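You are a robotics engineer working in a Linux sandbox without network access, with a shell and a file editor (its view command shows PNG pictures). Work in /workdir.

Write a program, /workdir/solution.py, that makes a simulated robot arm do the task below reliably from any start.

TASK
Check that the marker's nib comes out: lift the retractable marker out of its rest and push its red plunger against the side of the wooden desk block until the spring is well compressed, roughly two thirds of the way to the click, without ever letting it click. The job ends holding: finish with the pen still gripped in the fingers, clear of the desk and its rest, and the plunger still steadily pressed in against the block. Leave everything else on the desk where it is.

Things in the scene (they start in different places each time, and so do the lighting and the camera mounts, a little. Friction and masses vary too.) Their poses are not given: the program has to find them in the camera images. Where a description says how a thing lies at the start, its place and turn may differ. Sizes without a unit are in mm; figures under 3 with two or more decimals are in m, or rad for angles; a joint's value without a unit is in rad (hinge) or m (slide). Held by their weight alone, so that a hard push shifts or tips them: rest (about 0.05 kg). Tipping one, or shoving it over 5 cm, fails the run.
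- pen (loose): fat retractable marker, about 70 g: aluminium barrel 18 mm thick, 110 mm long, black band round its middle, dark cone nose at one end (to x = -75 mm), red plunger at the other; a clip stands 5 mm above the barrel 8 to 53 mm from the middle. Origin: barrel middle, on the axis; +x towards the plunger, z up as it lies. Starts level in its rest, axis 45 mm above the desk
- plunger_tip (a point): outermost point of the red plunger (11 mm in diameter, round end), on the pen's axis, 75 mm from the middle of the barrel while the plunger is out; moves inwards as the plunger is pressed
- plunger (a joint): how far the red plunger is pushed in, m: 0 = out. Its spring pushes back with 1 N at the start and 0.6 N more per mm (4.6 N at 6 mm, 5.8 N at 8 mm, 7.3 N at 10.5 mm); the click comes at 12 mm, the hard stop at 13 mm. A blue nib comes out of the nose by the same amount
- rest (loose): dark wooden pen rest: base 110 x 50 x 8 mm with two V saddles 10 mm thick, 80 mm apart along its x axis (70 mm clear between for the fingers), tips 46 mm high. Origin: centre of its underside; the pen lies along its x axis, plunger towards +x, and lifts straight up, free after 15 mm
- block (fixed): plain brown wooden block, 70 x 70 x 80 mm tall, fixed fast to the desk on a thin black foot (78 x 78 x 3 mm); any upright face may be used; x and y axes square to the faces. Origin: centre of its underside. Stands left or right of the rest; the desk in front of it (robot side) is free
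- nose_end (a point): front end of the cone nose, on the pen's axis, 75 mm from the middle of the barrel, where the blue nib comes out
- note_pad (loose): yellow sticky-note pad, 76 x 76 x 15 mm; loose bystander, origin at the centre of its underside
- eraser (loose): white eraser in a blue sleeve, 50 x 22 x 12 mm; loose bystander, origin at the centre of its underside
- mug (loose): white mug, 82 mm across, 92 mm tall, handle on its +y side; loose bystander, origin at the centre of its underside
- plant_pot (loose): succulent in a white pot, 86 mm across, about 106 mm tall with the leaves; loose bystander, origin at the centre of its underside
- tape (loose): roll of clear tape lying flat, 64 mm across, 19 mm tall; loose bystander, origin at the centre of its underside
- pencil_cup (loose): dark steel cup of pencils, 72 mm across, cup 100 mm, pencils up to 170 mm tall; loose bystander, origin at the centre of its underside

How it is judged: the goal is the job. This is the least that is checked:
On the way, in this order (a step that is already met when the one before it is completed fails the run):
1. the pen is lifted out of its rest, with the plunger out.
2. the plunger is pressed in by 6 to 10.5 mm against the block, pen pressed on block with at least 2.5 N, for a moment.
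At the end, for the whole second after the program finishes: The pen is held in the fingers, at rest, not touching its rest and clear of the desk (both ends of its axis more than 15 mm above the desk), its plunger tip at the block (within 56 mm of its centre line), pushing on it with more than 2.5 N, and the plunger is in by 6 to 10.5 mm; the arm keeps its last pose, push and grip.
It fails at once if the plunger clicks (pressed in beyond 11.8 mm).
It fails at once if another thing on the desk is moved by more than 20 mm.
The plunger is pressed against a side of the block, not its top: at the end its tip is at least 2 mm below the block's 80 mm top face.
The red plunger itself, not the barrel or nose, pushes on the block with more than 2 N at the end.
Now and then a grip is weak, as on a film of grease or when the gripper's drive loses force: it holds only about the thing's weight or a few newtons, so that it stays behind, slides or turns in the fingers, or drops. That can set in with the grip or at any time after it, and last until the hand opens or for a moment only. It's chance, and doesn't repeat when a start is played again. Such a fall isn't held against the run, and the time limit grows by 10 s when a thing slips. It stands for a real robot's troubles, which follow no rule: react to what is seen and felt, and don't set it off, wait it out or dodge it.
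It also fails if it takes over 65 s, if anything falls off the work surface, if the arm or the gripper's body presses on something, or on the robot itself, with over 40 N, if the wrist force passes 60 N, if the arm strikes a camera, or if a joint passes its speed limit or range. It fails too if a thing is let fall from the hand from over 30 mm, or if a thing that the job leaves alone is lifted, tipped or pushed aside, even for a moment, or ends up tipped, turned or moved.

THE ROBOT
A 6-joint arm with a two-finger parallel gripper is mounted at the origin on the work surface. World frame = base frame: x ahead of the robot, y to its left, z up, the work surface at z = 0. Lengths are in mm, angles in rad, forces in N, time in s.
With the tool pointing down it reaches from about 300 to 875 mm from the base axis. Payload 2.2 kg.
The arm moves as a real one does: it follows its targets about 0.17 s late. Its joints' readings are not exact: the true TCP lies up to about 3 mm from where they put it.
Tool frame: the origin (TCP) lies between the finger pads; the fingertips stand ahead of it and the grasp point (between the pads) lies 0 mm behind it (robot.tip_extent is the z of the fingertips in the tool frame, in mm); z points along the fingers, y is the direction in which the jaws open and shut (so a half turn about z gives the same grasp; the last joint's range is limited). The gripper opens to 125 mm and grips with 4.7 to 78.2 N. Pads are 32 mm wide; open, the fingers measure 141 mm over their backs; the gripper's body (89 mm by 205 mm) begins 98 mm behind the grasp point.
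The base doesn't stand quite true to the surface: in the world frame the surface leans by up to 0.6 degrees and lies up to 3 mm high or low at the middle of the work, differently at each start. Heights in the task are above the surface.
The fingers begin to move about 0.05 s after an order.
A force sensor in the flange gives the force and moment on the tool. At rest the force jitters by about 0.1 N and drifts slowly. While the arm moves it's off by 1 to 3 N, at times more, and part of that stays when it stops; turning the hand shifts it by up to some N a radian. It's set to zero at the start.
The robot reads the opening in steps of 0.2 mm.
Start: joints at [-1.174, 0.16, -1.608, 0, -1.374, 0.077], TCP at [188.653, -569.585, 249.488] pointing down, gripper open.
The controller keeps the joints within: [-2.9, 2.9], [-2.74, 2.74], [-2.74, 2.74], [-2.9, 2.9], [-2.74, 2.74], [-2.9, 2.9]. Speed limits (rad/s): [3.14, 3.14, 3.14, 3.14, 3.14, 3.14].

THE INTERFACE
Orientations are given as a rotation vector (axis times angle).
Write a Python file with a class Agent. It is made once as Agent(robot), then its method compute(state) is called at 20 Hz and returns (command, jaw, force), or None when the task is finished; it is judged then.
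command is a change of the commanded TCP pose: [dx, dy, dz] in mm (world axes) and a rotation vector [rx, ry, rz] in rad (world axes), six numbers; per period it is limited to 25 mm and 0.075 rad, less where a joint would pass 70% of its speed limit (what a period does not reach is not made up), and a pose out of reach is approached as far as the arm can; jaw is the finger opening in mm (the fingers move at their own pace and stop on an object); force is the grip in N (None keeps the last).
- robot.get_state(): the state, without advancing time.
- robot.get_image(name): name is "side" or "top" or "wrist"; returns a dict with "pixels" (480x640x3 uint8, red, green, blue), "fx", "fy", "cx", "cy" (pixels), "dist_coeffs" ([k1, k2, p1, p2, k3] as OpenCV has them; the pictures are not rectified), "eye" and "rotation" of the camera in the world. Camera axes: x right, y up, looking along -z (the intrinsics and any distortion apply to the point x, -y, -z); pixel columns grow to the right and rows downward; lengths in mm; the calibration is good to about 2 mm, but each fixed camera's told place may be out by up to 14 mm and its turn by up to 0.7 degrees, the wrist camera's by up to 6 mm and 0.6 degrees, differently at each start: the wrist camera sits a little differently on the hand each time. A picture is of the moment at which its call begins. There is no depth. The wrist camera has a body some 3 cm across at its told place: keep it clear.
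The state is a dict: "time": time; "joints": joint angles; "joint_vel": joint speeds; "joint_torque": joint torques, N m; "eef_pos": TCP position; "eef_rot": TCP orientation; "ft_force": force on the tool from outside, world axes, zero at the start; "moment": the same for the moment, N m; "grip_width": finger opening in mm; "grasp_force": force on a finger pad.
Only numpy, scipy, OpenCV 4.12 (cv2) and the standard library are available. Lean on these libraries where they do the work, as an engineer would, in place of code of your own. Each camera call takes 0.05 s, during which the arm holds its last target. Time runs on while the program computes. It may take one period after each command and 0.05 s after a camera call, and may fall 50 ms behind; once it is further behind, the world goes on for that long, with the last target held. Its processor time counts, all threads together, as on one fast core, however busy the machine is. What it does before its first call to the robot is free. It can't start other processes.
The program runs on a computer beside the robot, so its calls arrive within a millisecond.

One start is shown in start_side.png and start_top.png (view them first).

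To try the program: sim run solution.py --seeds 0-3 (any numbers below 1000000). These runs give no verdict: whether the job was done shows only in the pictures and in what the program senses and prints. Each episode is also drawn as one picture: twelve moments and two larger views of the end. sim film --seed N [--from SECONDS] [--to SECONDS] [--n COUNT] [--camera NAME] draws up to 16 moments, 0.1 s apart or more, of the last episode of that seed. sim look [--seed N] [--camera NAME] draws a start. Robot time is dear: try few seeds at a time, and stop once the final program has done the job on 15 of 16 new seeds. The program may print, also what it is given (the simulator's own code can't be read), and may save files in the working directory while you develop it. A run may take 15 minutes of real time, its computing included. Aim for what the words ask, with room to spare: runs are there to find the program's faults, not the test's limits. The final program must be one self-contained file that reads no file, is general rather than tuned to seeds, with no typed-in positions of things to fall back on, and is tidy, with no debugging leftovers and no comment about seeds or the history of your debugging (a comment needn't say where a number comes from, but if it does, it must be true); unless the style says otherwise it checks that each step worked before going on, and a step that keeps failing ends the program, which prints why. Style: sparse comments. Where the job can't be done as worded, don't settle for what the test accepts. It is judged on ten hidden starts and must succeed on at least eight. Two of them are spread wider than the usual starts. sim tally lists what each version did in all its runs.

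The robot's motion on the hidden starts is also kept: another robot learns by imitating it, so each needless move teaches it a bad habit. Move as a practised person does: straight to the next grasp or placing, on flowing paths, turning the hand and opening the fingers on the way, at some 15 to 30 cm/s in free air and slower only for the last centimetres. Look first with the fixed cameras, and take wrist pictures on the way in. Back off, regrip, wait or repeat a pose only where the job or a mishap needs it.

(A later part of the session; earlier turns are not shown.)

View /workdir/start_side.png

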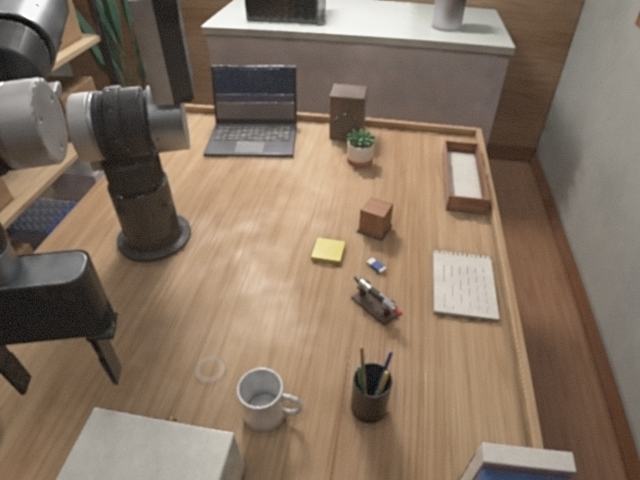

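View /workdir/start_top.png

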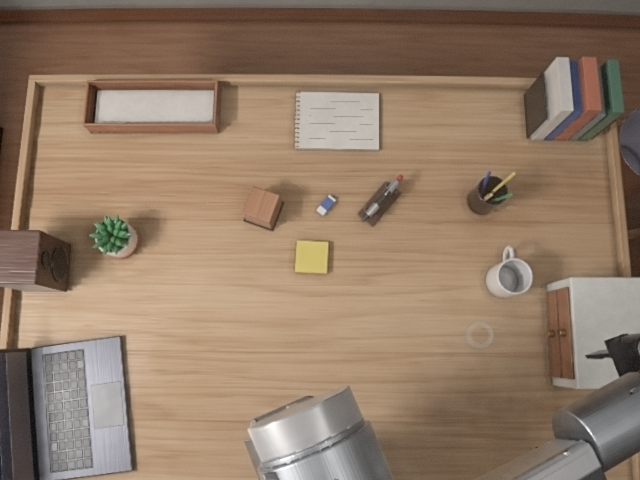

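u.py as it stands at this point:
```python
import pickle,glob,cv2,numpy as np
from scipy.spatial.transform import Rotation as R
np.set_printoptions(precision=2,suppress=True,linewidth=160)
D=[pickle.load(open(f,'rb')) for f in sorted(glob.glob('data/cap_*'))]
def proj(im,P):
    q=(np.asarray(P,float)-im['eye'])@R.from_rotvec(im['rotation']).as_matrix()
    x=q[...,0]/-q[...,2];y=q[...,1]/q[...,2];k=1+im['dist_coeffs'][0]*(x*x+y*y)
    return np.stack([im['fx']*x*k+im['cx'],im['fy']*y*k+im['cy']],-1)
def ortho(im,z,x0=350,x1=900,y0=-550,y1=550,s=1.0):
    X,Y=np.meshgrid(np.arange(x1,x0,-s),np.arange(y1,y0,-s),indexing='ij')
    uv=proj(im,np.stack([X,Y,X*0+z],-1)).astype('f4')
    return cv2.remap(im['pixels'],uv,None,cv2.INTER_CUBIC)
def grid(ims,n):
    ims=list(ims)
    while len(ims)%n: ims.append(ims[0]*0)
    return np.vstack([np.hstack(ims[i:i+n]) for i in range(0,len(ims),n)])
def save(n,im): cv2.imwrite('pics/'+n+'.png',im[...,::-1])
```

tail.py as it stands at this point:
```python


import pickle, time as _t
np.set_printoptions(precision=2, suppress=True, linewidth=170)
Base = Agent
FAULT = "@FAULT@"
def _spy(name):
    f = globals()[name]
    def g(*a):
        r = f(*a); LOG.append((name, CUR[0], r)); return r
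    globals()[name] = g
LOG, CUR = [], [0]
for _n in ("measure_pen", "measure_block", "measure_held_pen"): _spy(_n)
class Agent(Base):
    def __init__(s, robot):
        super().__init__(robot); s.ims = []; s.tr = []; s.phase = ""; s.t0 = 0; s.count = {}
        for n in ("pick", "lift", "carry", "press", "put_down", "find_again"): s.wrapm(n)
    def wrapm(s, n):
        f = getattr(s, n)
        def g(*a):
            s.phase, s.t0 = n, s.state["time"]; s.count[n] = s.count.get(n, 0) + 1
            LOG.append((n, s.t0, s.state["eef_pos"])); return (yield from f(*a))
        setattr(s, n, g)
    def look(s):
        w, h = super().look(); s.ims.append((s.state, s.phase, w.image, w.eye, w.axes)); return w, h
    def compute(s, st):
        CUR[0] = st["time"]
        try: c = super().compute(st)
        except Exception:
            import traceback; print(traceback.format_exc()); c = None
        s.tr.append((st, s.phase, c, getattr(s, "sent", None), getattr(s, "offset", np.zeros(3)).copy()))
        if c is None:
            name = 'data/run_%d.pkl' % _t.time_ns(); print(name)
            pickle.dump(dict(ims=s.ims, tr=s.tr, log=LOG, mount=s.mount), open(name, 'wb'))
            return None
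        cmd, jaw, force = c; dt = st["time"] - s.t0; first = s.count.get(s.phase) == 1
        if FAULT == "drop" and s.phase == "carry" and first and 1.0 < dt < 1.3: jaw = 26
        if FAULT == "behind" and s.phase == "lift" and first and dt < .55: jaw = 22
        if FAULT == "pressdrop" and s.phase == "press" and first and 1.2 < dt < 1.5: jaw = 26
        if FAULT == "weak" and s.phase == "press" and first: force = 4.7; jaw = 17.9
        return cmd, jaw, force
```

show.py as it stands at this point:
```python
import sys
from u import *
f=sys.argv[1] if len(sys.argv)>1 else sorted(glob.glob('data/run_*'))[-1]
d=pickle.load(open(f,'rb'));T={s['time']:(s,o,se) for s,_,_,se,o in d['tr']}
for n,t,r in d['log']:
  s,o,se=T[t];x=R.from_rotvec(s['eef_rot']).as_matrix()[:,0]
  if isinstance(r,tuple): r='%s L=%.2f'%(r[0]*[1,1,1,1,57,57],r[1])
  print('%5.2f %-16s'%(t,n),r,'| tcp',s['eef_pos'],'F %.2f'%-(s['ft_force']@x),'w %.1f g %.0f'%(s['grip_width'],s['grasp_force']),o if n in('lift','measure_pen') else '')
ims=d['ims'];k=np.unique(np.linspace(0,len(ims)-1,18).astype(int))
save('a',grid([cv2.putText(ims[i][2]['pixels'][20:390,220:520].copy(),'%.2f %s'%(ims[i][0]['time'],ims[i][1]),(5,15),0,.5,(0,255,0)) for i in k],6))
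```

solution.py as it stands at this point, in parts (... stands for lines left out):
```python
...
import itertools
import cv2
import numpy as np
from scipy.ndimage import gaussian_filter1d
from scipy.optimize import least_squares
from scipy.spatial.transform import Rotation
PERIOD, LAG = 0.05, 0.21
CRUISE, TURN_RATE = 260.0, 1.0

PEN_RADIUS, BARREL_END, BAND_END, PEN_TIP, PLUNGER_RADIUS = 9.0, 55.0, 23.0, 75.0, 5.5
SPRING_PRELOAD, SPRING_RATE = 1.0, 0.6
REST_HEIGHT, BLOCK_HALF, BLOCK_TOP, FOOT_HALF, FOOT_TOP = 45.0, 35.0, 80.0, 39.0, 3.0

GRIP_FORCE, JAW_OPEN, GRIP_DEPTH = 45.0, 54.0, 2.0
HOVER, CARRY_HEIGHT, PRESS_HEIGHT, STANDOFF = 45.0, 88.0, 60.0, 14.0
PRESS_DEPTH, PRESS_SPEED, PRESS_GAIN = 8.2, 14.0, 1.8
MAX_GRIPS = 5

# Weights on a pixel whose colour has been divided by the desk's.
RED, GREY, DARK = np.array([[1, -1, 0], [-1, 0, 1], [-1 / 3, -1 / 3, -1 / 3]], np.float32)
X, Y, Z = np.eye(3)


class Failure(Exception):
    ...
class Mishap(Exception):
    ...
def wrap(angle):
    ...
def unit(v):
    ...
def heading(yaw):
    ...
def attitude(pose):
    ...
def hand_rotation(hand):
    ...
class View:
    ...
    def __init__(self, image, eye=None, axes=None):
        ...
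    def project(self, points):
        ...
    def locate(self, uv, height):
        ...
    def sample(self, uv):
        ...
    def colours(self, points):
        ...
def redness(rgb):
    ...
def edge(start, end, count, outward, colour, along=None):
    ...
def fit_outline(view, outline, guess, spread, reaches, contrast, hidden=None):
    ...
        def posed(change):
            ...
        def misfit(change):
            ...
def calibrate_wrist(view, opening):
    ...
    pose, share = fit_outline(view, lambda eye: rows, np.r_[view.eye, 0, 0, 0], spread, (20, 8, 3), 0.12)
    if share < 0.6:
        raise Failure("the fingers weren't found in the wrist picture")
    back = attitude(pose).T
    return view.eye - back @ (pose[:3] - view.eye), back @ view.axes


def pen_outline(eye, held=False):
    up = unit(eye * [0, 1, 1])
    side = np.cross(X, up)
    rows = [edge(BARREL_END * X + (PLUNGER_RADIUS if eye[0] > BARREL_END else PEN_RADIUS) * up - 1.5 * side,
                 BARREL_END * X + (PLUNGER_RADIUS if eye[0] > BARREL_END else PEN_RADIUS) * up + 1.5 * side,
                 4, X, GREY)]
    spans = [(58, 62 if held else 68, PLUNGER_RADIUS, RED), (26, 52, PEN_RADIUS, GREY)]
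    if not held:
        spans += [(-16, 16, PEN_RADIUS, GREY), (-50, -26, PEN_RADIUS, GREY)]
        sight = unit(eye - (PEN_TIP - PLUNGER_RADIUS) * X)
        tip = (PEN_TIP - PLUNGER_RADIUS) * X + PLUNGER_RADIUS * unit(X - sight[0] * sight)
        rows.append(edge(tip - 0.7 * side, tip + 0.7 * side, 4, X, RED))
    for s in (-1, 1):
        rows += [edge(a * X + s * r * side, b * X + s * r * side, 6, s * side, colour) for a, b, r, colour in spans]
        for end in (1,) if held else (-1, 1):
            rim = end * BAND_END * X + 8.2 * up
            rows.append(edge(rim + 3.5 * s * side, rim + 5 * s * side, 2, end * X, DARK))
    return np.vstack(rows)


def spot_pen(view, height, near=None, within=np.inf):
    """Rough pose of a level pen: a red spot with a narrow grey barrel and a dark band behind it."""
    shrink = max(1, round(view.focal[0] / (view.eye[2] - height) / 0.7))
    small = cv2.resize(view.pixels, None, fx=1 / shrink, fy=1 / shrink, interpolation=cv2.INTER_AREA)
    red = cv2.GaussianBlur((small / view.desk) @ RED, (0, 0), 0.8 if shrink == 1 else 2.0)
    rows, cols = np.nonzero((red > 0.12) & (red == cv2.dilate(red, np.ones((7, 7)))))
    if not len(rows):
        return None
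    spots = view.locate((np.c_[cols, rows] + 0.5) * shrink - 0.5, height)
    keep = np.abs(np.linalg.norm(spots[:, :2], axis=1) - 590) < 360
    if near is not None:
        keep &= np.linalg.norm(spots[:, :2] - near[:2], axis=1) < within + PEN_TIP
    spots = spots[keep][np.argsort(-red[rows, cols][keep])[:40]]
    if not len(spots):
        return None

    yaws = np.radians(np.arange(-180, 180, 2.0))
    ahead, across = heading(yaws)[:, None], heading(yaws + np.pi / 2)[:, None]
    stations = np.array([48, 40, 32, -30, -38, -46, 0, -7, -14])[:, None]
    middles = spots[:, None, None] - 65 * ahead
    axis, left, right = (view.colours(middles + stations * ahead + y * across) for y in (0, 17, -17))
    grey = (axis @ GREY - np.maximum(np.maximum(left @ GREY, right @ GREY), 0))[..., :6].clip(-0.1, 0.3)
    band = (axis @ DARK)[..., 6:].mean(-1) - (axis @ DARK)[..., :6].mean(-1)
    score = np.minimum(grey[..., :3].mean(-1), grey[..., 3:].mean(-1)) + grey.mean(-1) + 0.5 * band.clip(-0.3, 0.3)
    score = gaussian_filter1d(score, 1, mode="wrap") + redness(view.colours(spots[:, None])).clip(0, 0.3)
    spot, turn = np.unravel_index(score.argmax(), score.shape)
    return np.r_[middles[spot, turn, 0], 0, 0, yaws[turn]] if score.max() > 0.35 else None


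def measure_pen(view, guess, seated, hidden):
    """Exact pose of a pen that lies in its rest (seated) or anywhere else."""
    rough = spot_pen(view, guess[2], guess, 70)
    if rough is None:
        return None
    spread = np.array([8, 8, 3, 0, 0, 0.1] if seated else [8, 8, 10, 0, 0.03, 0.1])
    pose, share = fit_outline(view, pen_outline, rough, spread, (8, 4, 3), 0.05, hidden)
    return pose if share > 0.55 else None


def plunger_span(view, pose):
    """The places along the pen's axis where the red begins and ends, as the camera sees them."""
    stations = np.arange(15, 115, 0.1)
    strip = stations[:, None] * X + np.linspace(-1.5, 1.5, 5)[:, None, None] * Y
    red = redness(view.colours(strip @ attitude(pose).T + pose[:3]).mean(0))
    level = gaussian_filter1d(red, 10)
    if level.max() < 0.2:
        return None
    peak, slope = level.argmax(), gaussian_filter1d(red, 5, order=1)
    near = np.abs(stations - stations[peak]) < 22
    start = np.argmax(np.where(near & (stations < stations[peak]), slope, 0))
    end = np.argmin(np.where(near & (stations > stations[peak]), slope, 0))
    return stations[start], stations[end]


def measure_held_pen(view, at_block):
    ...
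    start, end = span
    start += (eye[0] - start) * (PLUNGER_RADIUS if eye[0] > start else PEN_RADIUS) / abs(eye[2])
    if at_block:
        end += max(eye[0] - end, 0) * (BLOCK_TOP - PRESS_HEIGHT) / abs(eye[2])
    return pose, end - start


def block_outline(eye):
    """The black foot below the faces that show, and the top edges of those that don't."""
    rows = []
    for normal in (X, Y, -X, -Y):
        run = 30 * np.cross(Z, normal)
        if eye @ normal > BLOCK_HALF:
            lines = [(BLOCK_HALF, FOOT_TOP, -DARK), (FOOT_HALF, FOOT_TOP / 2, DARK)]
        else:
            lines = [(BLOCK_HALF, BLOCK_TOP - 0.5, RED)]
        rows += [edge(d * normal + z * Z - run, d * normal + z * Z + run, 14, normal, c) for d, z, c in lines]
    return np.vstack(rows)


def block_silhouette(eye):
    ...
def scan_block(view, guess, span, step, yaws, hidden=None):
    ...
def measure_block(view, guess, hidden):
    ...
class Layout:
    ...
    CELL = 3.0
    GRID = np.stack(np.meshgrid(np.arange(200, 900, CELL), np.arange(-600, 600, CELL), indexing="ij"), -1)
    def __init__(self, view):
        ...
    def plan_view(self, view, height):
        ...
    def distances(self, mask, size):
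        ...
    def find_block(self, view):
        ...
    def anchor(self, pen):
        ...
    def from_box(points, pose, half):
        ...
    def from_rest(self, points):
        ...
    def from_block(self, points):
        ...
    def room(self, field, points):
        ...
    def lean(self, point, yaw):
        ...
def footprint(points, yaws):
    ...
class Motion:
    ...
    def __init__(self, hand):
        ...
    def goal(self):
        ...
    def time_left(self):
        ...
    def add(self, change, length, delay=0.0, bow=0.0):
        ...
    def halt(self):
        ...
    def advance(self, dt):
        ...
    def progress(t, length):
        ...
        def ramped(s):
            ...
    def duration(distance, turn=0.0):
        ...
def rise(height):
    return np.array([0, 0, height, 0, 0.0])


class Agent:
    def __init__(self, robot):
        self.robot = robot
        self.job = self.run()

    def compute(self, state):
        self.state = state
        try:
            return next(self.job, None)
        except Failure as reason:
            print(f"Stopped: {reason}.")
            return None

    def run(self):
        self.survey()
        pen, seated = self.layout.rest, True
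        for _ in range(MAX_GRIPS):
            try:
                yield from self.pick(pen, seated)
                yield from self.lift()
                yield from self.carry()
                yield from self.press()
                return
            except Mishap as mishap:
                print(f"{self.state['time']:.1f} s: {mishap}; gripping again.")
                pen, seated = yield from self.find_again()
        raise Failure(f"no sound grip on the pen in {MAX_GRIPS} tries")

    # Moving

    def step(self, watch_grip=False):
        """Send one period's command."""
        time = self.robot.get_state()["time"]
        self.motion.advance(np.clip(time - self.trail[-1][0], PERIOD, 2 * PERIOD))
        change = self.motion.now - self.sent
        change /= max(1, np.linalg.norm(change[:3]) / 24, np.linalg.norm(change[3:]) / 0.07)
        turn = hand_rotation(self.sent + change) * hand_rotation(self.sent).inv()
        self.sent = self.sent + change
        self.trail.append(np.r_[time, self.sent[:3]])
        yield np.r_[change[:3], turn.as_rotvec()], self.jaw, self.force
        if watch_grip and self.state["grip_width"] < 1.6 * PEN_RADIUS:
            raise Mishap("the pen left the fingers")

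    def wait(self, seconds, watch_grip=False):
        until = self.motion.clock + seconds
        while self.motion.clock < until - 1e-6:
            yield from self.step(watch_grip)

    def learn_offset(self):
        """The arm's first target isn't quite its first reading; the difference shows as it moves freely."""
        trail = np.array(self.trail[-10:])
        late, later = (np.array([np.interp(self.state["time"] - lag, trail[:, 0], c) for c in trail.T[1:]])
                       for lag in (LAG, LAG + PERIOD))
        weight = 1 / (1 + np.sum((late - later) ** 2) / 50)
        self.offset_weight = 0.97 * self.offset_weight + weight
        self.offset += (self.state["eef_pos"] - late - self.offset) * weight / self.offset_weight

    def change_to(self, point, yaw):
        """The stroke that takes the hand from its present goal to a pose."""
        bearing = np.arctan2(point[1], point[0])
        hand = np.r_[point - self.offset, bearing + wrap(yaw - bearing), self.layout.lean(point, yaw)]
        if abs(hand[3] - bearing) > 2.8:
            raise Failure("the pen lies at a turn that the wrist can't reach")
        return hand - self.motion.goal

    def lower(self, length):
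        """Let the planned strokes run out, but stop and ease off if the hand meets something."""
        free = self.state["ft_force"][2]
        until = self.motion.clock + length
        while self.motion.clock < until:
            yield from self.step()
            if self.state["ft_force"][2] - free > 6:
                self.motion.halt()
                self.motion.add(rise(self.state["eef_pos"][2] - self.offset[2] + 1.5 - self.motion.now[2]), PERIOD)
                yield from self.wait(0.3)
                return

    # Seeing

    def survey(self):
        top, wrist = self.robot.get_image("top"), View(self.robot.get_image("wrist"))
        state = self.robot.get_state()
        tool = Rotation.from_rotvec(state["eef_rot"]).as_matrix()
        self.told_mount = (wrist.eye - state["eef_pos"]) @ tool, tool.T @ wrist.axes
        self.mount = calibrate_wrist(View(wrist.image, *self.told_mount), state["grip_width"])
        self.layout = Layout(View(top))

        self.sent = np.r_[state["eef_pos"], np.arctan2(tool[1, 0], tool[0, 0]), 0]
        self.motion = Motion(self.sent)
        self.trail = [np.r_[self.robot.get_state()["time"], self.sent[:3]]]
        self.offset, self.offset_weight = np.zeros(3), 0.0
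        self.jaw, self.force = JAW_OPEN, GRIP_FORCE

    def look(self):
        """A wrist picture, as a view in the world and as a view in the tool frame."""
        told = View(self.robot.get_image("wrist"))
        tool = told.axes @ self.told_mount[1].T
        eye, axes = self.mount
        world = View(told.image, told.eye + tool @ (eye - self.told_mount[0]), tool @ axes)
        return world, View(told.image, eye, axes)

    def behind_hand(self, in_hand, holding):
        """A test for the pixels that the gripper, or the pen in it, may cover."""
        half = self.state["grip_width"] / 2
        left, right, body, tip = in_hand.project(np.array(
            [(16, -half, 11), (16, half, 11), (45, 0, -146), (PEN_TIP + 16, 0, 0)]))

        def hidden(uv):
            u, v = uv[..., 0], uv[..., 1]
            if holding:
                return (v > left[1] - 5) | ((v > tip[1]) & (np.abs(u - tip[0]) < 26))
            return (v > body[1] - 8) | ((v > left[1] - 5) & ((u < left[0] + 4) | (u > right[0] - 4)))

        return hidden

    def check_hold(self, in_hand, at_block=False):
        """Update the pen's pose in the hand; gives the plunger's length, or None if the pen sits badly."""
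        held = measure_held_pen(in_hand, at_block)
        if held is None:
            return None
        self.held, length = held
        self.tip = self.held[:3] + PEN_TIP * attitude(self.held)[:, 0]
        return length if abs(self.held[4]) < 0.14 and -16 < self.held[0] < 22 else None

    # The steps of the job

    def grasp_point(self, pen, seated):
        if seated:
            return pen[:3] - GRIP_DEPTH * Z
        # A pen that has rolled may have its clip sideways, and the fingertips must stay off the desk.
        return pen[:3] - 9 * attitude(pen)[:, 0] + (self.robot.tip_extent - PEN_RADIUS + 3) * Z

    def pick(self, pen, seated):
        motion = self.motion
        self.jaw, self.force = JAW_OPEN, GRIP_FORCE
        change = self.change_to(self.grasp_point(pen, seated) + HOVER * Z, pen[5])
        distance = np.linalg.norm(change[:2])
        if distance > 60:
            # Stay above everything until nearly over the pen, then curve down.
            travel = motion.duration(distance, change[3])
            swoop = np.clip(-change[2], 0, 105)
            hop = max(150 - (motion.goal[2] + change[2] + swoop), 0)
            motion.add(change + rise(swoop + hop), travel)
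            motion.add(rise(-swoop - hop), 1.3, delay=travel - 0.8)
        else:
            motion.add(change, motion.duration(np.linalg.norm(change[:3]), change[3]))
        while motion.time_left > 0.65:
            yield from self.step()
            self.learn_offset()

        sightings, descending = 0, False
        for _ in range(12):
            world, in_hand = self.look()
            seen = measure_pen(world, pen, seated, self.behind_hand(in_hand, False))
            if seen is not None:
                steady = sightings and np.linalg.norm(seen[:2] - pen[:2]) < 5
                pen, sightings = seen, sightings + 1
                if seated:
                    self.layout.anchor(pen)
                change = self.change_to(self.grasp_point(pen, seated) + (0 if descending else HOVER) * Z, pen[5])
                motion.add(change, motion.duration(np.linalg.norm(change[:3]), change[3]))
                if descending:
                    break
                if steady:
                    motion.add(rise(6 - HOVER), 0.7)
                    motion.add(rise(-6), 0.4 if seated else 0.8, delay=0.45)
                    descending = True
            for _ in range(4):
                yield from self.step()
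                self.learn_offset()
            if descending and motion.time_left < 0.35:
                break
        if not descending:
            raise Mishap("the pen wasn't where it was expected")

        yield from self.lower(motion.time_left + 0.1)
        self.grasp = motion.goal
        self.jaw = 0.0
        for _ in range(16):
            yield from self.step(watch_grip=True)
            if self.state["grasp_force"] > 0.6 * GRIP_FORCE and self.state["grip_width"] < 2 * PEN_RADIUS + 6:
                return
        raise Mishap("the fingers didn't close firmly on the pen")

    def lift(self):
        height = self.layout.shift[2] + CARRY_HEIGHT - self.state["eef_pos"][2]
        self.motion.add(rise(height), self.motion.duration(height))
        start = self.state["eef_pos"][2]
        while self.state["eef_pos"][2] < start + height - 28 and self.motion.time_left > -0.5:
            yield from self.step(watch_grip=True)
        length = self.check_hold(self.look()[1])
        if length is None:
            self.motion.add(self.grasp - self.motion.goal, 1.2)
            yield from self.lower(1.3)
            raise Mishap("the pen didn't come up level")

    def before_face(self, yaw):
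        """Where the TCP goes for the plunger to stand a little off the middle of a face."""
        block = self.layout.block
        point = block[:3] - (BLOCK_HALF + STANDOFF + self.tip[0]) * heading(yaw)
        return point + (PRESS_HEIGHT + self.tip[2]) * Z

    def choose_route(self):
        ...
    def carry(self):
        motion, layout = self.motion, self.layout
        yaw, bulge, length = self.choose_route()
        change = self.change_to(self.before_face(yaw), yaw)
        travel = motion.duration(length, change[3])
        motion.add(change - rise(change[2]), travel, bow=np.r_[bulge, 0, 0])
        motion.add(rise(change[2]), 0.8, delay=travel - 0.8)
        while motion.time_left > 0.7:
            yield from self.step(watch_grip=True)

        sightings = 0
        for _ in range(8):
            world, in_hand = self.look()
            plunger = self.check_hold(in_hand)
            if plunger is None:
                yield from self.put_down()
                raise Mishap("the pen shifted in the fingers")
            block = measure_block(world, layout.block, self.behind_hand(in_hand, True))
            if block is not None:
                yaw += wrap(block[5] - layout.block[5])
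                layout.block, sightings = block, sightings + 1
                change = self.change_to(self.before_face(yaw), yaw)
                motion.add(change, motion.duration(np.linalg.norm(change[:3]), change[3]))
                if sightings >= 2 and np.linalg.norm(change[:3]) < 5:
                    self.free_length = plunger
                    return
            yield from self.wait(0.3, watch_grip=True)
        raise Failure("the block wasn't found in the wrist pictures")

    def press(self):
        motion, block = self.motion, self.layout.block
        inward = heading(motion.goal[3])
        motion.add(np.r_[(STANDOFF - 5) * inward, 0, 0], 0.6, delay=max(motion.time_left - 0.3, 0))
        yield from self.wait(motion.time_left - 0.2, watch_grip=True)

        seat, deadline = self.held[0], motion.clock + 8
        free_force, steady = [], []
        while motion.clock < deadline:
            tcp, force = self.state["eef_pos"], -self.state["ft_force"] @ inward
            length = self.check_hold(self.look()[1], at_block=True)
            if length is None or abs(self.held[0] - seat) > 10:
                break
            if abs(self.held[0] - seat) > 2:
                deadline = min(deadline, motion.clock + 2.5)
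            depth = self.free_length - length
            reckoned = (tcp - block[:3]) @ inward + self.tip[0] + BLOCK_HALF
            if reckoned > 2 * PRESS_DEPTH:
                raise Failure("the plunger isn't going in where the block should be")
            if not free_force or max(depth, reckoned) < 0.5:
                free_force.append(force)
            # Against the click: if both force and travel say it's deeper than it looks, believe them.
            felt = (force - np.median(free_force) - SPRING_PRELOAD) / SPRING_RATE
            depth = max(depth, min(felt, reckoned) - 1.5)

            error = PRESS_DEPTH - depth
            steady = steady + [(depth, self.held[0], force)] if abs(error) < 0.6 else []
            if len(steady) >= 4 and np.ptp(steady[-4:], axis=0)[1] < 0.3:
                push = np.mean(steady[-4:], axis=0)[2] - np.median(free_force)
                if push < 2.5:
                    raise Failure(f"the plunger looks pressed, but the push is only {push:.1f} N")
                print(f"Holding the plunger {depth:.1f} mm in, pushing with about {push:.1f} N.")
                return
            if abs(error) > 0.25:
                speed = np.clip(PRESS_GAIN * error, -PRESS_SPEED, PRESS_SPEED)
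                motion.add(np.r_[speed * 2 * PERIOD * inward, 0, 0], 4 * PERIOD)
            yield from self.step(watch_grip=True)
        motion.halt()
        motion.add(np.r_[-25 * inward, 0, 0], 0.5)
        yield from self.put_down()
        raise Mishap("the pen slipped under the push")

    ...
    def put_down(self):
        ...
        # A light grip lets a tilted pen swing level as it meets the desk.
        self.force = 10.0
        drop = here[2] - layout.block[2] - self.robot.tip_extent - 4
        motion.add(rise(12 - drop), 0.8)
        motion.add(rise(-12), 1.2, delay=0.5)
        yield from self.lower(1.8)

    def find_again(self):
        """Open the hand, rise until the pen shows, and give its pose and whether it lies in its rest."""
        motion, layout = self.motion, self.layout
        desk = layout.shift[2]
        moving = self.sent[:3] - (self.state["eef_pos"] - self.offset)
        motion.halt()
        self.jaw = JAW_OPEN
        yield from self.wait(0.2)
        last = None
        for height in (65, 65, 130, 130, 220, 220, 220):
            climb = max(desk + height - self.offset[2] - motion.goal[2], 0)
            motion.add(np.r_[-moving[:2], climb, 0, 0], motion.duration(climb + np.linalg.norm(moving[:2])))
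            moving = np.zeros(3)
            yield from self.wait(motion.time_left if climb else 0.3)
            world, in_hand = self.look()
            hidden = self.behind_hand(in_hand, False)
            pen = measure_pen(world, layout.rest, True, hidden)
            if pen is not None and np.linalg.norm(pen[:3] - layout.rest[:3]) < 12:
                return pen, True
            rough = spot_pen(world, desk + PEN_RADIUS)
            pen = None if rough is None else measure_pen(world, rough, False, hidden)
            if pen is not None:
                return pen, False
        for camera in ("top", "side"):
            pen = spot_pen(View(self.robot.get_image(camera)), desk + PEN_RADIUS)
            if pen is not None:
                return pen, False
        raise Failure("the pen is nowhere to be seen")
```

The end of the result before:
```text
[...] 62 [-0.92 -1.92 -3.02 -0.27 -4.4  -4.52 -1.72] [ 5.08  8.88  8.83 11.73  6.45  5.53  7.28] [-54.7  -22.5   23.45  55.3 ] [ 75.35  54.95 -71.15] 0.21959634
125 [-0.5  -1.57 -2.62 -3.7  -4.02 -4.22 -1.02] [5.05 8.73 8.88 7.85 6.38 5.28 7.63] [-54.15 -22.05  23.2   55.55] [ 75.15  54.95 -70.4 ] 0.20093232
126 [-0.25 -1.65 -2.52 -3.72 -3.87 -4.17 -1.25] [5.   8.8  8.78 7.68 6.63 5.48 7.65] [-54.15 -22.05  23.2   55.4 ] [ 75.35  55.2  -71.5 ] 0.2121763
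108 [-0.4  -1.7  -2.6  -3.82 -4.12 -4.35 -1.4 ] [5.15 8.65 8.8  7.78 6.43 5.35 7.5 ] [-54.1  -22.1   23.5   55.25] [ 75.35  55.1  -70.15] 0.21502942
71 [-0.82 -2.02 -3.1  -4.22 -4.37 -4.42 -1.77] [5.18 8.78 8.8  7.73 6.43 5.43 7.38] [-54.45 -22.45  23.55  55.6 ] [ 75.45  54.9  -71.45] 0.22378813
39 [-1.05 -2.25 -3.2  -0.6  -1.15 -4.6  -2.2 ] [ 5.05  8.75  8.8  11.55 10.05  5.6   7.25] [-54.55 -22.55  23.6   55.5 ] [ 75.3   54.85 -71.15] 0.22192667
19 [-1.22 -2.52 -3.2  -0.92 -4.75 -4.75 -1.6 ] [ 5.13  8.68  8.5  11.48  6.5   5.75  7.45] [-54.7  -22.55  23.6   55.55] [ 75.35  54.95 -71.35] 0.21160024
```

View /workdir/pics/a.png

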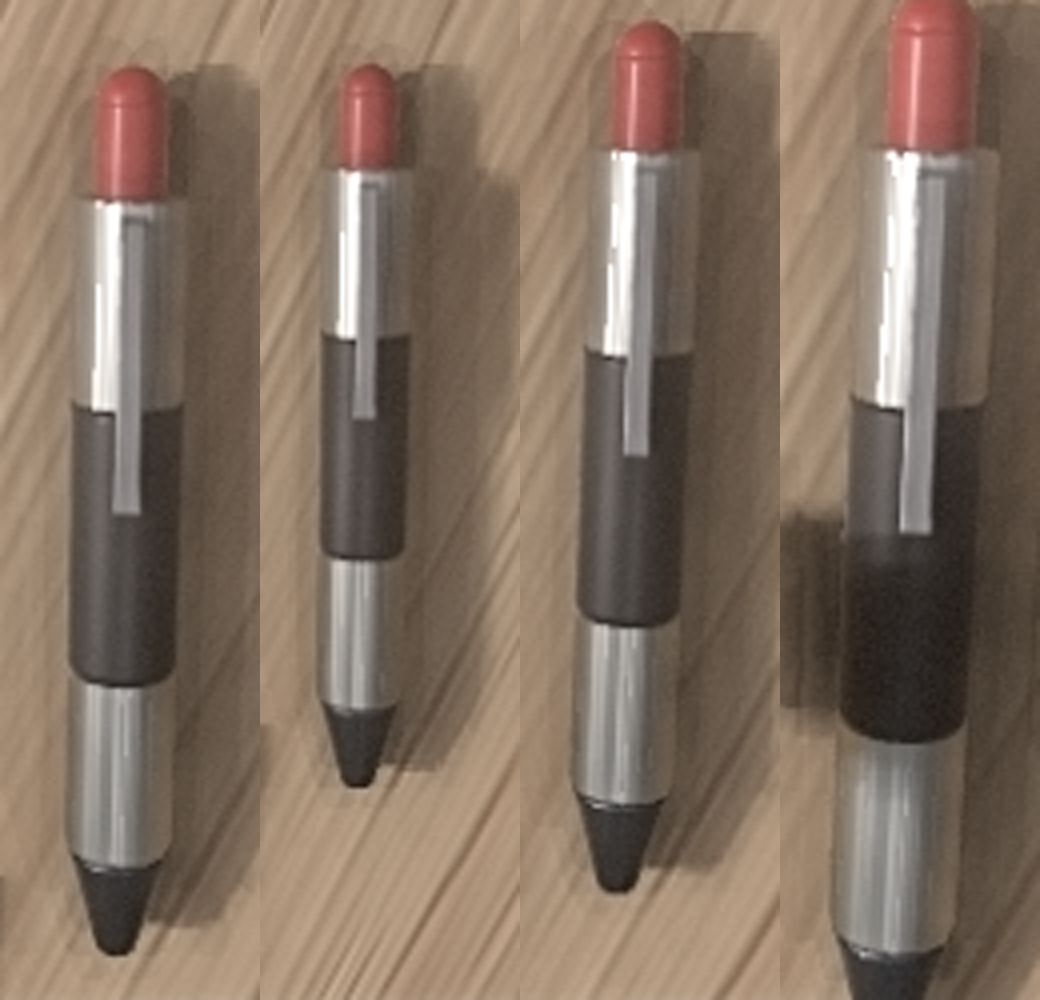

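```bash
cd /workdir; python3 - <<'E'
s=open('solution.py').read()
def rep(a,b):
    global s
    assert s.count(a)==1,a
    s=s.replace(a,b)
def between(a,b,new):
    global s
    i=s.index(a);j=s.index(b,i);s=s[:i]+new+s[j:]
between("def pen_outline","def spot_pen",'''def pen_outline(eye):
    """Plunger, band and nose. The barrel's own sides mirror the desk and are no guide."""
    up = unit(eye * [0, 1, 1])
    side = np.cross(X, up)
    dome = (PEN_TIP - PLUNGER_RADIUS) * X
    sight = unit(eye - dome)
    tip = dome + PLUNGER_RADIUS * unit(X - sight[0] * sight)
    neck = BARREL_END * X + (PLUNGER_RADIUS if eye[0] > BARREL_END else PEN_RADIUS) * up
    rows = [edge(tip - 0.7 * side, tip + 0.7 * side, 4, X, RED), edge(neck - 2 * side, neck + 2 * side, 4, X, GREY)]
    for out in (side, -side):
        rows += [edge(58 * X + 5.1 * out, 68 * X + 5.1 * out, 6, out, RED),
                 edge(-18 * X + 8.8 * out, 18 * X + 8.8 * out, 8, out, GREY + 0.3 * DARK),
                 edge(-60 * X + 7.2 * out, -66 * X + 5.5 * out, 3, out, GREY + 0.3 * DARK)]
        for x, towards in ((BAND_END, X), (-BAND_END, -X), (-BARREL_END, X)):
            rim = x * X + 8.2 * up
            rows.append(edge(rim + 2.5 * out, rim + 4.5 * out, 3, towards, DARK))
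    return np.vstack(rows)


''')
between("def plunger_span","def block_outline",'''def red_span(view, line, across):
    """The two points on a line, sampled every 0.1 mm, between which it runs over the plunger."""
    red = redness(view.colours(line + np.linspace(-1.5, 1.5, 5)[:, None, None] * across).mean(0))
    level, slope = gaussian_filter1d(red, 10), gaussian_filter1d(red, 5, order=1)
    if level.max() < 0.11:
        return None
    away = (np.arange(len(line)) - level.argmax()) / 10
    start = np.argmax(np.where((-22 < away) & (away < 0), slope, 0))
    end = np.argmin(np.where((0 < away) & (away < 22), slope, 0))
    return line[start], line[end]


def sight_plunger(view, height):
    """Both ends of the red, as they appear in a plane of the tool frame, or None."""
    ends = red_span(view, np.arange(25, 105, 0.1)[:, None] * X + height * Z, Y)
    if ends is None:
        return None
    sides = red_span(view, ends[0] + 4.5 * X + np.arange(-12, 12, 0.1)[:, None] * Y, X)
    if sides is None or not 7 < sides[1][1] - sides[0][1] < 14:
        return None
    return np.array(ends) + (sides[0][1] + sides[1][1]) / 2 * Y


class Hold:
    """The pen in the fingers, followed from a picture taken before it has had a chance to slip."""

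    def __init__(self, view, height):
        ends = sight_plunger(view, height)
        if ends is None:
            raise Mishap("the plunger doesn't show ahead of the fingers")
        self.height, self.middle = height, ends[0, 1]
        self.update(view)
        self.free_length = self.length

    def update(self, view, at_block=False):
        """Measure the tip's place and the plunger's length; False if the pen sits badly."""
        ends = sight_plunger(view, self.height)
        if ends is None:
            return False
        # The pads keep the pen in their middle plane, so a sideways shift in the picture is a rise or fall.
        eye = view.eye - self.middle * Y
        (start, _, z), (end, _, _) = eye + (ends - view.eye) * eye[1] / (view.eye[1] - ends[0, 1])
        # The barrel's rim and the block's top edge stand above the axis and hide some of the plunger.
        start += (eye[0] - start) * (PLUNGER_RADIUS if eye[0] > start else PEN_RADIUS) / (z - eye[2])
        if at_block:
            end += max(eye[0] - end, 0) * (BLOCK_TOP - PRESS_HEIGHT) / (z - eye[2])
        self.length = end - start
        self.tip = np.array([start + PEN_TIP - BARREL_END, 0, z])
        return abs(z - self.height) < 11 and 57 < self.tip[0] < 100


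''')
between("    def check_hold","    # The steps","")
rep("8.2, 14.0, 1.8","8.0, 14.0, 1.8");rep("MAX_GRIPS = 5","MAX_GRIPS = 8")
rep("tip_extent - PEN_RADIUS + 3)","tip_extent - PEN_RADIUS + 2.5)")
between("        change = self.change_to(self.grasp_point(pen, seated) + HOVER","        distance = np","""        hover = np.clip(motion.goal[2] + self.offset[2] - self.grasp_point(pen, seated)[2], 30, HOVER)
        change = self.change_to(self.grasp_point(pen, seated) + hover * Z, pen[5])
""")
rep("        sightings, descending = 0, False","        descending = False")
rep("""                steady = sightings and np.linalg.norm(seen[:2] - pen[:2]) < 5
                pen, sightings = seen, sightings + 1
""","""                steady = np.linalg.norm(seen[:2] - pen[:2]) < 5 and motion.time_left < 0.5
                pen = seen
""")
rep("(0 if descending else HOVER)","(0 if descending else hover)")
rep("rise(6 - HOVER)","rise(6 - hover)")
rep("""        self.grasp = motion.goal
""","""        self.grasp = motion.goal
        self.pen_height = self.state["eef_pos"][2] - pen[2]
""")
rep("""self.state["grasp_force"] > 0.6 * GRIP_FORCE and""","self.gripping() and")
between("        start = self.state[\"eef_pos\"][2]\n","    def before_face",'''        start = self.state["eef_pos"][2]
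        yield from self.step(watch_grip=True)
        self.hold = Hold(self.look()[1], self.pen_height)
        while self.state["eef_pos"][2] < start + height - 28 and self.motion.time_left > -0.5:
            yield from self.step(watch_grip=True)
        if not (self.hold.update(self.look()[1]) and self.gripping()):
            self.motion.halt()
            self.motion.add(self.grasp - self.motion.goal, 1.0)
            yield from self.lower(1.1)
            raise Mishap("the pen didn't come up firm and level")

''')
rep("    def learn_offset",'''    def gripping(self):
        return self.state["grasp_force"] > GRIP_FORCE / 2

    def learn_offset''')
s=s.replace("self.tip[0]) * head","self.hold.tip[0]) * head").replace("PRESS_HEIGHT + self.tip[2]","PRESS_HEIGHT + self.hold.tip[2]")
rep("""            plunger = self.check_hold(in_hand)
            if plunger is None:
""","""            if not self.hold.update(in_hand):
""")
rep("                    self.free_length = plunger\n","")
rep("motion, block = self.motion, self.layout.block","motion, block, hold = self.motion, self.layout.block, self.hold")
rep("self.held[0], motion.clock + 8","hold.tip[0], motion.clock + 8")
rep("""            length = self.check_hold(self.look()[1], at_block=True)
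            if length is None or abs(self.held[0] - seat) > 10:
                break
            if abs(self.held[0] - seat) > 2:""","""            if not hold.update(self.look()[1], at_block=True) or abs(hold.tip[0] - seat) > 10:
                break
            if abs(hold.tip[0] - seat) > 2:""")
rep("self.free_length - length","hold.free_length - hold.length")
rep("inward + self.tip[0]","inward + hold.tip[0]")
rep("[(depth, self.held[0], force)] if abs(error) < 0.6 else []","[(hold.tip[0], force)] if abs(error) < 0.7 and self.gripping() else []")
rep("np.ptp(steady[-4:], axis=0)[1] < 0.3","np.ptp(steady[-4:], axis=0)[0] < 0.35")
rep("axis=0)[2] - np.median","axis=0)[1] - np.median")
rep("""        moving = self.sent[:3] - (self.state["eef_pos"] - self.offset)
""","")
rep("        last = None\n","")
rep("""            motion.add(np.r_[-moving[:2], climb, 0, 0], motion.duration(climb + np.linalg.norm(moving[:2])))
            moving = np.zeros(3)
""","""            motion.add(rise(climb), motion.duration(climb))
""")
open('solution.py','w').write(s)
t=open('tail.py').read()
t=t.replace(', "measure_held_pen"): _spy(_n)','''): _spy(_n)
_up = Hold.update
def _u(h, *a, **k):
    ok = _up(h, *a, **k)
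    LOG.append(("held", CUR[0], "%s tip %s h %.1f L %.2f mid %.2f" % (ok, h.tip, h.height, h.length, h.middle))); return ok
Hold.update = _u''')
open('tail.py','w').write(t)
E
cat > t4.py <<'E'
from u import *
import solution as S,sys
of=S.fit_outline;sh=[0]
def f(*a,**k):
  r=of(*a,**k);sh[0]=r[1];return r
S.fit_outline=f
for fn in sorted(glob.glob('data/run_*')):
  d=pickle.load(open(fn,'rb'));print(fn);H=None
  G=[r for n,t,r in d['log'] if n=='measure_pen' and r is not None]
  for st,ph,im,eye,ax in d['ims']:
    w=S.View(im,eye,ax);h=S.View(im,*d['mount']);A=S.Agent(None);A.state=st
    if ph in('pick','find_again'):
      seated=st['time']<12;g=G[1] if seated else np.r_[417,-174,9,0,0,0]
      p=S.measure_pen(w,g,seated,A.behind_hand(h,False));print('  %.2f'%st['time'],round(st['eef_pos'][2]),p,'%.2f'%sh[0]);H=None
    else:
      if H is None: H=S.Hold(h,-2 if st['time']<16 else 4)
      print('     ',ph,H.update(h,ph=='press'),H.tip,'%.2f %.2f'%(H.length,H.middle))
E
python3 t4.py | awk '!/press/ || ++n%3==1'
```

```text
data/run_1799224610559172043.pkl
  3.21 165 [547.62 -62.19  45.63   0.     0.     0.62] 0.71
  3.46 128 [547.37 -61.28  45.98   0.     0.     0.6 ] 0.77
  3.71 95 [547.51 -61.24  45.74   0.     0.     0.6 ] 0.77
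  3.96 86 [547.47 -61.16  45.59   0.     0.     0.6 ] 0.78
      lift True [71.27  0.   -2.  ] 20.33 0.45
      carry True [71.32  0.   -1.63] 20.17 0.45
      carry True [71.42  0.   -2.36] 19.99 0.45
      press True [71.37  0.   -2.  ] 21.89 0.45
      press True [71.52  0.   -3.09] 21.50 0.45
      press True [71.57  0.   -3.45] 17.02 0.45
      press True [71.67  0.   -4.17] 13.86 0.45
      press True [71.82  0.   -4.52] 12.77 0.45
data/run_1799224655325372909.pkl
  3.02 163 [ 569.42 -146.1    43.27    0.      0.      0.17] 0.70
  3.27 126 [ 569.56 -146.43   43.18    0.      0.      0.18] 0.70
  3.52 94 [ 569.69 -145.93   43.71    0.      0.      0.17] 0.68
      lift True [75.43  0.   -2.  ] 19.87 -0.20
      carry True [75.64  0.   -2.96] 19.77 -0.20
      carry True [75.79  0.   -3.43] 19.33 -0.20
      press True [75.95  0.   -4.85] 20.02 -0.20
      press True [76.    0.   -5.31] 21.69 -0.20
      press True [76.    0.   -5.31] 18.91 -0.20
      press True [75.9   0.   -4.38] 15.55 -0.20
      press True [75.95  0.   -4.85] 12.78 -0.20
      press True [76.06  0.   -5.78] 11.84 -0.20
data/run_1799224656755234810.pkl
  3.85 165 [555.24 152.52  40.24   0.     0.    -0.67] 0.78
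  4.10 129 [555.29 152.24  41.     0.     0.    -0.67] 0.78
  4.35 92 [556.24 153.46  41.1    0.     0.    -0.69] 0.70
      lift True [74.76  0.   -2.  ] 19.94 -0.35
      carry True [75.32  0.   -9.34] 19.34 -0.35
      carry True [75.26  0.   -9.71] 19.39 -0.35
      carry True [75.36  0.   -9.71] 19.39 -0.35
      press True [75.26  0.   -9.71] 19.48 -0.35
      press True [75.36  0.   -9.71] 20.35 -0.35
      press True [75.26  0.   -9.71] 17.72 -0.35
      press True [75.26  0.   -9.71] 13.97 -0.35
      press True [75.26  0.   -9.71] 11.49 -0.35
      press True [75.26  0.   -9.71] 11.06 -0.35
data/run_1799224657679583437.pkl
  4.45 166 [532.44 325.34  45.24   0.     0.    -0.66] 0.73
  4.70 131 [532.55 325.26  45.81   0.     0.    -0.65] 0.79
  4.95 96 [532.72 325.67  45.55   0.     0.    -0.66] 0.71
      lift True [73.96  0.   -2.  ] 19.84 0.05
      carry True [74.22  0.   -1.61] 19.59 0.05
      carry True [74.35  0.   -2.  ] 19.55 0.05
      carry True [74.22  0.   -1.61] 19.69 0.05
      carry True [74.25  0.   -2.  ] 19.65 0.05
      press True [74.25  0.   -2.  ] 19.55 0.05
      press True [74.25  0.   -2.  ] 19.55 0.05
      press True [74.22  0.   -1.61] 17.48 0.05
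      press True [74.12  0.   -1.61] 14.06 0.05
      press True [74.12  0.   -1.61] 11.91 0.05
      press True [74.12  0.   -1.61] 11.46 0.05
data/run_1799224679407069844.pkl
  4.51 162 [530.95 318.93  43.6    0.     0.     0.2 ] 0.67
  4.76 126 [531.1  318.98  43.4    0.     0.     0.21] 0.65
  5.01 94 [530.93 319.26  43.45   0.     0.     0.2 ] 0.68
  7.01 79 [530.31 316.9   43.56   0.     0.     0.21] 0.69
  7.01 79 [530.29 317.07  43.52   0.     0.     0.21] 0.71
  7.31 80 [530.25 316.89  43.28   0.     0.     0.21] 0.72
  7.56 84 [530.34 316.68  43.74   0.     0.     0.22] 0.70
  9.51 79 [528.28 314.74  43.55   0.     0.     0.22] 0.69
  9.51 79 [528.18 314.92  43.41   0.     0.     0.21] 0.69
  9.81 81 [528.35 314.43  43.79   0.     0.     0.22] 0.71
  10.06 84 [528.19 314.76  43.31   0.     0.     0.21] 0.72
      lift True [74.93  0.   -2.  ] 19.77 -0.20
      carry True [74.79  0.   -2.48] 19.81 -0.20
  16.86 60 [ 420.18 -173.16    8.44    0.      0.01   -1.13] 0.83
  17.16 62 [ 420.07 -173.13    8.32    0.      0.01   -1.13] 0.82
  18.01 125 [ 419.8  -173.22    7.82    0.      0.     -1.13] 0.80
  18.26 126 [ 419.74 -173.28    7.86    0.      0.01   -1.13] 0.80
  18.51 108 [ 419.81 -173.32    8.02    0.      0.01   -1.13] 0.82
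  18.76 71 [ 420.06 -173.26    8.28    0.      0.01   -1.13] 0.78
  19.01 39 [ 420.3  -173.21    8.46    0.      0.     -1.13] 0.77
  19.26 19 [ 420.63 -173.12    8.46    0.     -0.     -1.13] 0.71
      lift True [84.82  0.    4.  ] 20.08 -0.40
  23.06 59 [ 418.56 -175.02    8.55    0.      0.     -1.09] 0.73
  23.36 62 [ 418.5  -175.07    8.48    0.      0.     -1.09] 0.73
  24.21 125 [ 418.12 -175.18    8.1     0.      0.01   -1.09] 0.77
  24.46 126 [ 418.2  -175.08    7.73    0.      0.01   -1.09] 0.77
  24.71 107 [ 418.12 -175.25    8.47    0.      0.01   -1.09] 0.78
  24.96 70 [ 418.4  -175.05    8.36    0.      0.01   -1.09] 0.77
  25.21 39 [ 418.45 -175.06    8.63    0.      0.01   -1.09] 0.73
  25.46 19 [ 418.62 -174.99    9.01    0.      0.02   -1.09] 0.71
      lift True [84.92  0.    4.  ] 20.08 -0.50
      carry True [84.86  0.    5.02] 20.28 -0.50
  30.46 60 [ 429.24 -191.55    8.08    0.     -0.     -1.12] 0.80
```

```bash
cd /workdir; cat > t5.py <<'E'
from u import *
import solution as S,sys
from scipy.ndimage import gaussian_filter1d as g
o=[]
for fn in sorted(glob.glob('data/run_*')):
  d=pickle.load(open(fn,'rb'));print(fn)
  G=[r for n,t,r in d['log'] if n=='measure_pen' and r is not None]
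  for k,(st,ph,im,eye,ax) in enumerate(d['ims'][:30]):
    w=S.View(im,eye,ax);h=S.View(im,*d['mount']);A=S.Agent(None);A.state=st
    if k==2:
      p=S.measure_pen(w,G[1],True,A.behind_hand(h,False));T=S.attitude(p);rows=S.pen_outline((eye-p[:3])@T)
      s=np.arange(-3,3.01,.1);L=rows[:,None,:3]+s[:,None]*rows[:,None,6:9]
      v=-g(np.einsum('nsc,nc->ns',w.colours(L@T.T+p[:3]),rows[:,9:]),6,order=1)*15
      print(' off',s[v.argmax(1)].round(1));print(' str',v.max(1).round(2))
    if ph in('lift','carry','press') and st['time']<14 and (ph!='press' or k%4==0):
      e=S.sight_plunger(h,-2);y=np.arange(-12,12,.05);out=[]
      c=h.colours(np.array([[e[0,0]+x,0,-2] for x in np.arange(2.5,7,.5)])[:,None]+y[:,None]*S.Y).mean(0)
      for f in(S.redness(c),c@S.RED,(c*h.desk)@S.RED,(c*h.desk)@[.5,-.419,-.081]):
        v=g(f,12,order=1);out.append((y[np.where(y<-2,v,0).argmax()]+y[np.where(y>2,v,0).argmin()])/2)
      print('  ',ph,np.array(out))
      if 'run_1799224656' in fn: o.append(cv2.resize(im['pixels'][125:215,335:405],None,fx=4,fy=4,interpolation=cv2.INTER_CUBIC))
save('a',grid(o,5))
E
python3 t5.py
```

View /workdir/pics/a.png

```text
data/run_1799224610559172043.pkl
 off [-0.1  0.   0.  -0.1 -0.1 -0.1  0.  -0.2  0.3  0.3  0.3  0.3  0.4  0.2 -0.8 -1.  -0.6 -0.2 -0.7 -0.7 -1.  -1.5  0.1  0.4  0.5 -3.   0.3  0.4  0.5  0.4  0.1
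 -0.3  0.   0.1  0.   0.1  0.2  0.1  0.2  0.2 -2.1 -2.1 -1.9 -2.1 -1.8 -2.  -2.  -1.9 -0.3 -0.2 -0.2 -1.9  0.4  0.5  0.3 -0.1 -0.3 -0.9  0.7  1.1]
 str [ 0.22  0.22  0.22  0.22  0.52  0.45  0.41  0.39  0.2   0.18  0.19  0.19  0.19  0.2   0.05  0.05  0.06  0.05  0.05  0.05  0.04  0.05  0.09  0.09  0.08 -0.
  0.02  0.4   1.08  0.87  0.63  0.65  0.53  0.45  0.22  0.22  0.23  0.23  0.23  0.22  0.03  0.04  0.03  0.03  0.04  0.03  0.04  0.04  0.07  0.08  0.07  0.55
  0.54  0.61  0.62  0.64  0.61  0.49  0.34  0.43]
   lift [0.48 0.4  0.25 0.25]
   carry [0.4  0.43 0.08 0.03]
   carry [0.5  0.45 0.15 0.13]
   press [0.4  0.35 0.35 0.35]
   press [0.65 0.58 0.43 0.43]
   press [0.78 0.73 0.58 0.55]
   press [0.8  0.73 0.55 0.53]
data/run_1799224655325372909.pkl
 off [ 0.   0.   0.   0.  -0.1  0.  -0.1 -0.2  0.3  0.2  0.2  0.2  0.2  0.3 -1.3 -1.1 -1.3 -1.  -0.7  0.7 -0.3  0.3 -0.1 -0.1 -0.2 -3.   0.2  0.1  0.  -0.1 -0.3
 -0.4 -0.3 -0.1  0.2  0.2  0.2  0.2  0.2  0.2  0.1  0.2 -0.2 -0.6 -1.9 -0.9 -0.2 -0.1 -1.8 -0.1 -1.5 -0.2 -0.1  0.1 -0.1 -0.2 -0.4 -1.8 -1.3  0.6]
 str [ 0.21  0.21  0.2   0.2   0.49  0.38  0.37  0.37  0.17  0.18  0.17  0.19  0.2   0.19  0.03  0.04  0.04  0.04  0.04  0.03  0.04  0.04  0.08  0.08  0.08 -0.
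  0.19  0.36  0.73  0.48  0.45  0.43  0.38  0.4   0.17  0.17  0.18  0.19  0.19  0.2   0.04  0.03  0.03  0.04  0.04  0.04  0.04  0.03  0.09  0.07  0.07  0.97
  0.9   0.86  0.94  0.8   0.74  0.47  0.55  0.46]
   lift [-0.22 -0.22 -0.55 -0.6 ]
   carry [-0.12 -0.12 -0.5  -0.57]
   carry [-0.07 -0.07 -0.22 -0.2 ]
   press [ 0.2   0.03 -0.22 -0.22]
   press [ 0.2   0.05 -0.25 -0.27]
   press [ 0.08  0.   -0.17 -0.17]
   press [ 0.15  0.08 -0.1  -0.12]
data/run_1799224656755234810.pkl
 off [ 0.2  0.2  0.3  0.3 -0.3 -0.2 -0.2 -0.2 -0.3 -0.3 -0.1  0.1  0.1  0.1 -1.5 -1.8 -1.5 -1.5 -1.8 -1.3 -1.6 -1.4 -0.5 -0.4 -0.1  3.   0.4  0.2  0.4  0.3  0.1
 -0.2  0.1  0.   0.  -0.1 -0.3 -0.1  0.   0.3 -1.8 -1.6 -1.8 -1.4 -1.8 -1.6 -1.9 -1.9  0.4  0.5 -0.8 -0.1 -0.1  0.1  0.3  0.3  0.1 -0.1  0.   0.5]
 str [ 0.2   0.2   0.19  0.19  0.45  0.37  0.28  0.18  0.11  0.12  0.13  0.15  0.14  0.14  0.05  0.04  0.05  0.05  0.04  0.05  0.04  0.05  0.09  0.09  0.09 -0.
  0.16  0.33  0.51  0.41  0.3   0.34  0.36  0.36  0.15  0.17  0.17  0.18  0.19  0.22  0.06  0.04  0.05  0.05  0.04  0.04  0.05  0.05  0.09  0.09  0.09  0.79
  0.72  0.78  1.22  1.16  1.03  1.09  1.16  1.17]
   lift [-0.42  0.53  0.38  0.38]
   carry [0.65 0.6  0.35 0.3 ]
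   carry [0.65 0.6  0.45 0.43]
   carry [0.65 0.6  0.55 0.55]
   press [0.65 0.58 0.53 0.53]
   press [0.63 0.58 0.53 0.53]
   press [0.65 0.58 0.53 0.53]
   press [0.65 0.55 0.5  0.48]
data/run_1799224657679583437.pkl
 off [ 0.   0.   0.   0.  -0.3 -0.1 -0.1 -0.3  0.2  0.2  0.3  0.3  0.2  0.3  0.4 -0.3  0.9 -0.6 -0.4  0.1  0.7 -0.7 -0.2 -0.2 -0.2 -2.4  0.4  0.4  0.2  0.1  0.
  0.1  0.3  0.4  0.2  0.2  0.3  0.3  0.3  0.3  0.2  0.1  0.   0.   0.   0.5  0.4 -0.6  0.1 -1.5  0.2  0.2  0.3  0.2  0.2  0.1 -0.3 -1.3  0.6  0.8]
 str [0.24 0.25 0.24 0.24 0.55 0.51 0.37 0.34 0.18 0.19 0.19 0.19 0.19 0.21 0.04 0.04 0.04 0.04 0.04 0.04 0.04 0.04 0.08 0.08 0.07 0.01 0.08 0.35 0.71 0.71 0.48
 0.81 0.55 0.42 0.21 0.21 0.22 0.23 0.22 0.23 0.05 0.05 0.05 0.04 0.04 0.04 0.04 0.04 0.06 0.06 0.05 0.72 0.85 0.77 0.85 0.73 0.6  0.75 0.57 0.61]
   lift [ 0.   -0.05 -0.47 -0.5 ]
   carry [ 0.    0.   -0.27 -0.3 ]
   carry [ 0.03  0.05 -0.17 -0.17]
   carry [ 0.03  0.03 -0.17 -0.2 ]
   carry [ 0.03  0.03 -0.15 -0.17]
   press [ 0.03  0.05 -0.17 -0.2 ]
   press [ 0.03  0.03 -0.15 -0.17]
   press [ 0.    0.   -0.17 -0.17]
   press [-0.02 -0.02 -0.17 -0.2 ]
   press [-0.02 -0.05 -0.17 -0.17]
data/run_1799224679407069844.pkl
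 off [-0.1  0.   0.  -0.1  0.3  0.1  0.1  0.1  0.  -0.1  0.   0.1  0.2  0.2  0.9  0.8  0.7  0.9  0.7  0.9  0.9  0.6 -0.5 -0.2 -0.2  1.5  0.4  0.2  0.   0.  -0.1
 -0.2  0.1  0.  -0.3 -0.1  0.1  0.1  0.2  0.2 -2.1 -2.1 -2.1 -2.  -2.1 -1.9 -1.9 -2.  -1.4 -1.6 -1.8  0.  -0.1  0.   0.1  0.  -0.4 -0.3  0.   0.2]
 str [0.19 0.19 0.2  0.2  0.24 0.29 0.35 0.41 0.14 0.15 0.18 0.19 0.18 0.2  0.03 0.03 0.03 0.03 0.02 0.03 0.02 0.03 0.08 0.08 0.07 0.01 0.09 0.2  0.71 0.74 0.36
 0.43 0.35 0.23 0.13 0.13 0.16 0.17 0.17 0.18 0.01 0.02 0.01 0.01 0.01 0.01 0.01 0.01 0.04 0.04 0.04 0.16 0.2  0.29 0.31 0.33 0.29 0.27 0.32 0.26]
   lift [-0.17 -0.1   0.03  0.  ]
   carry [-0.2  -0.22 -1.15 -1.27]
```

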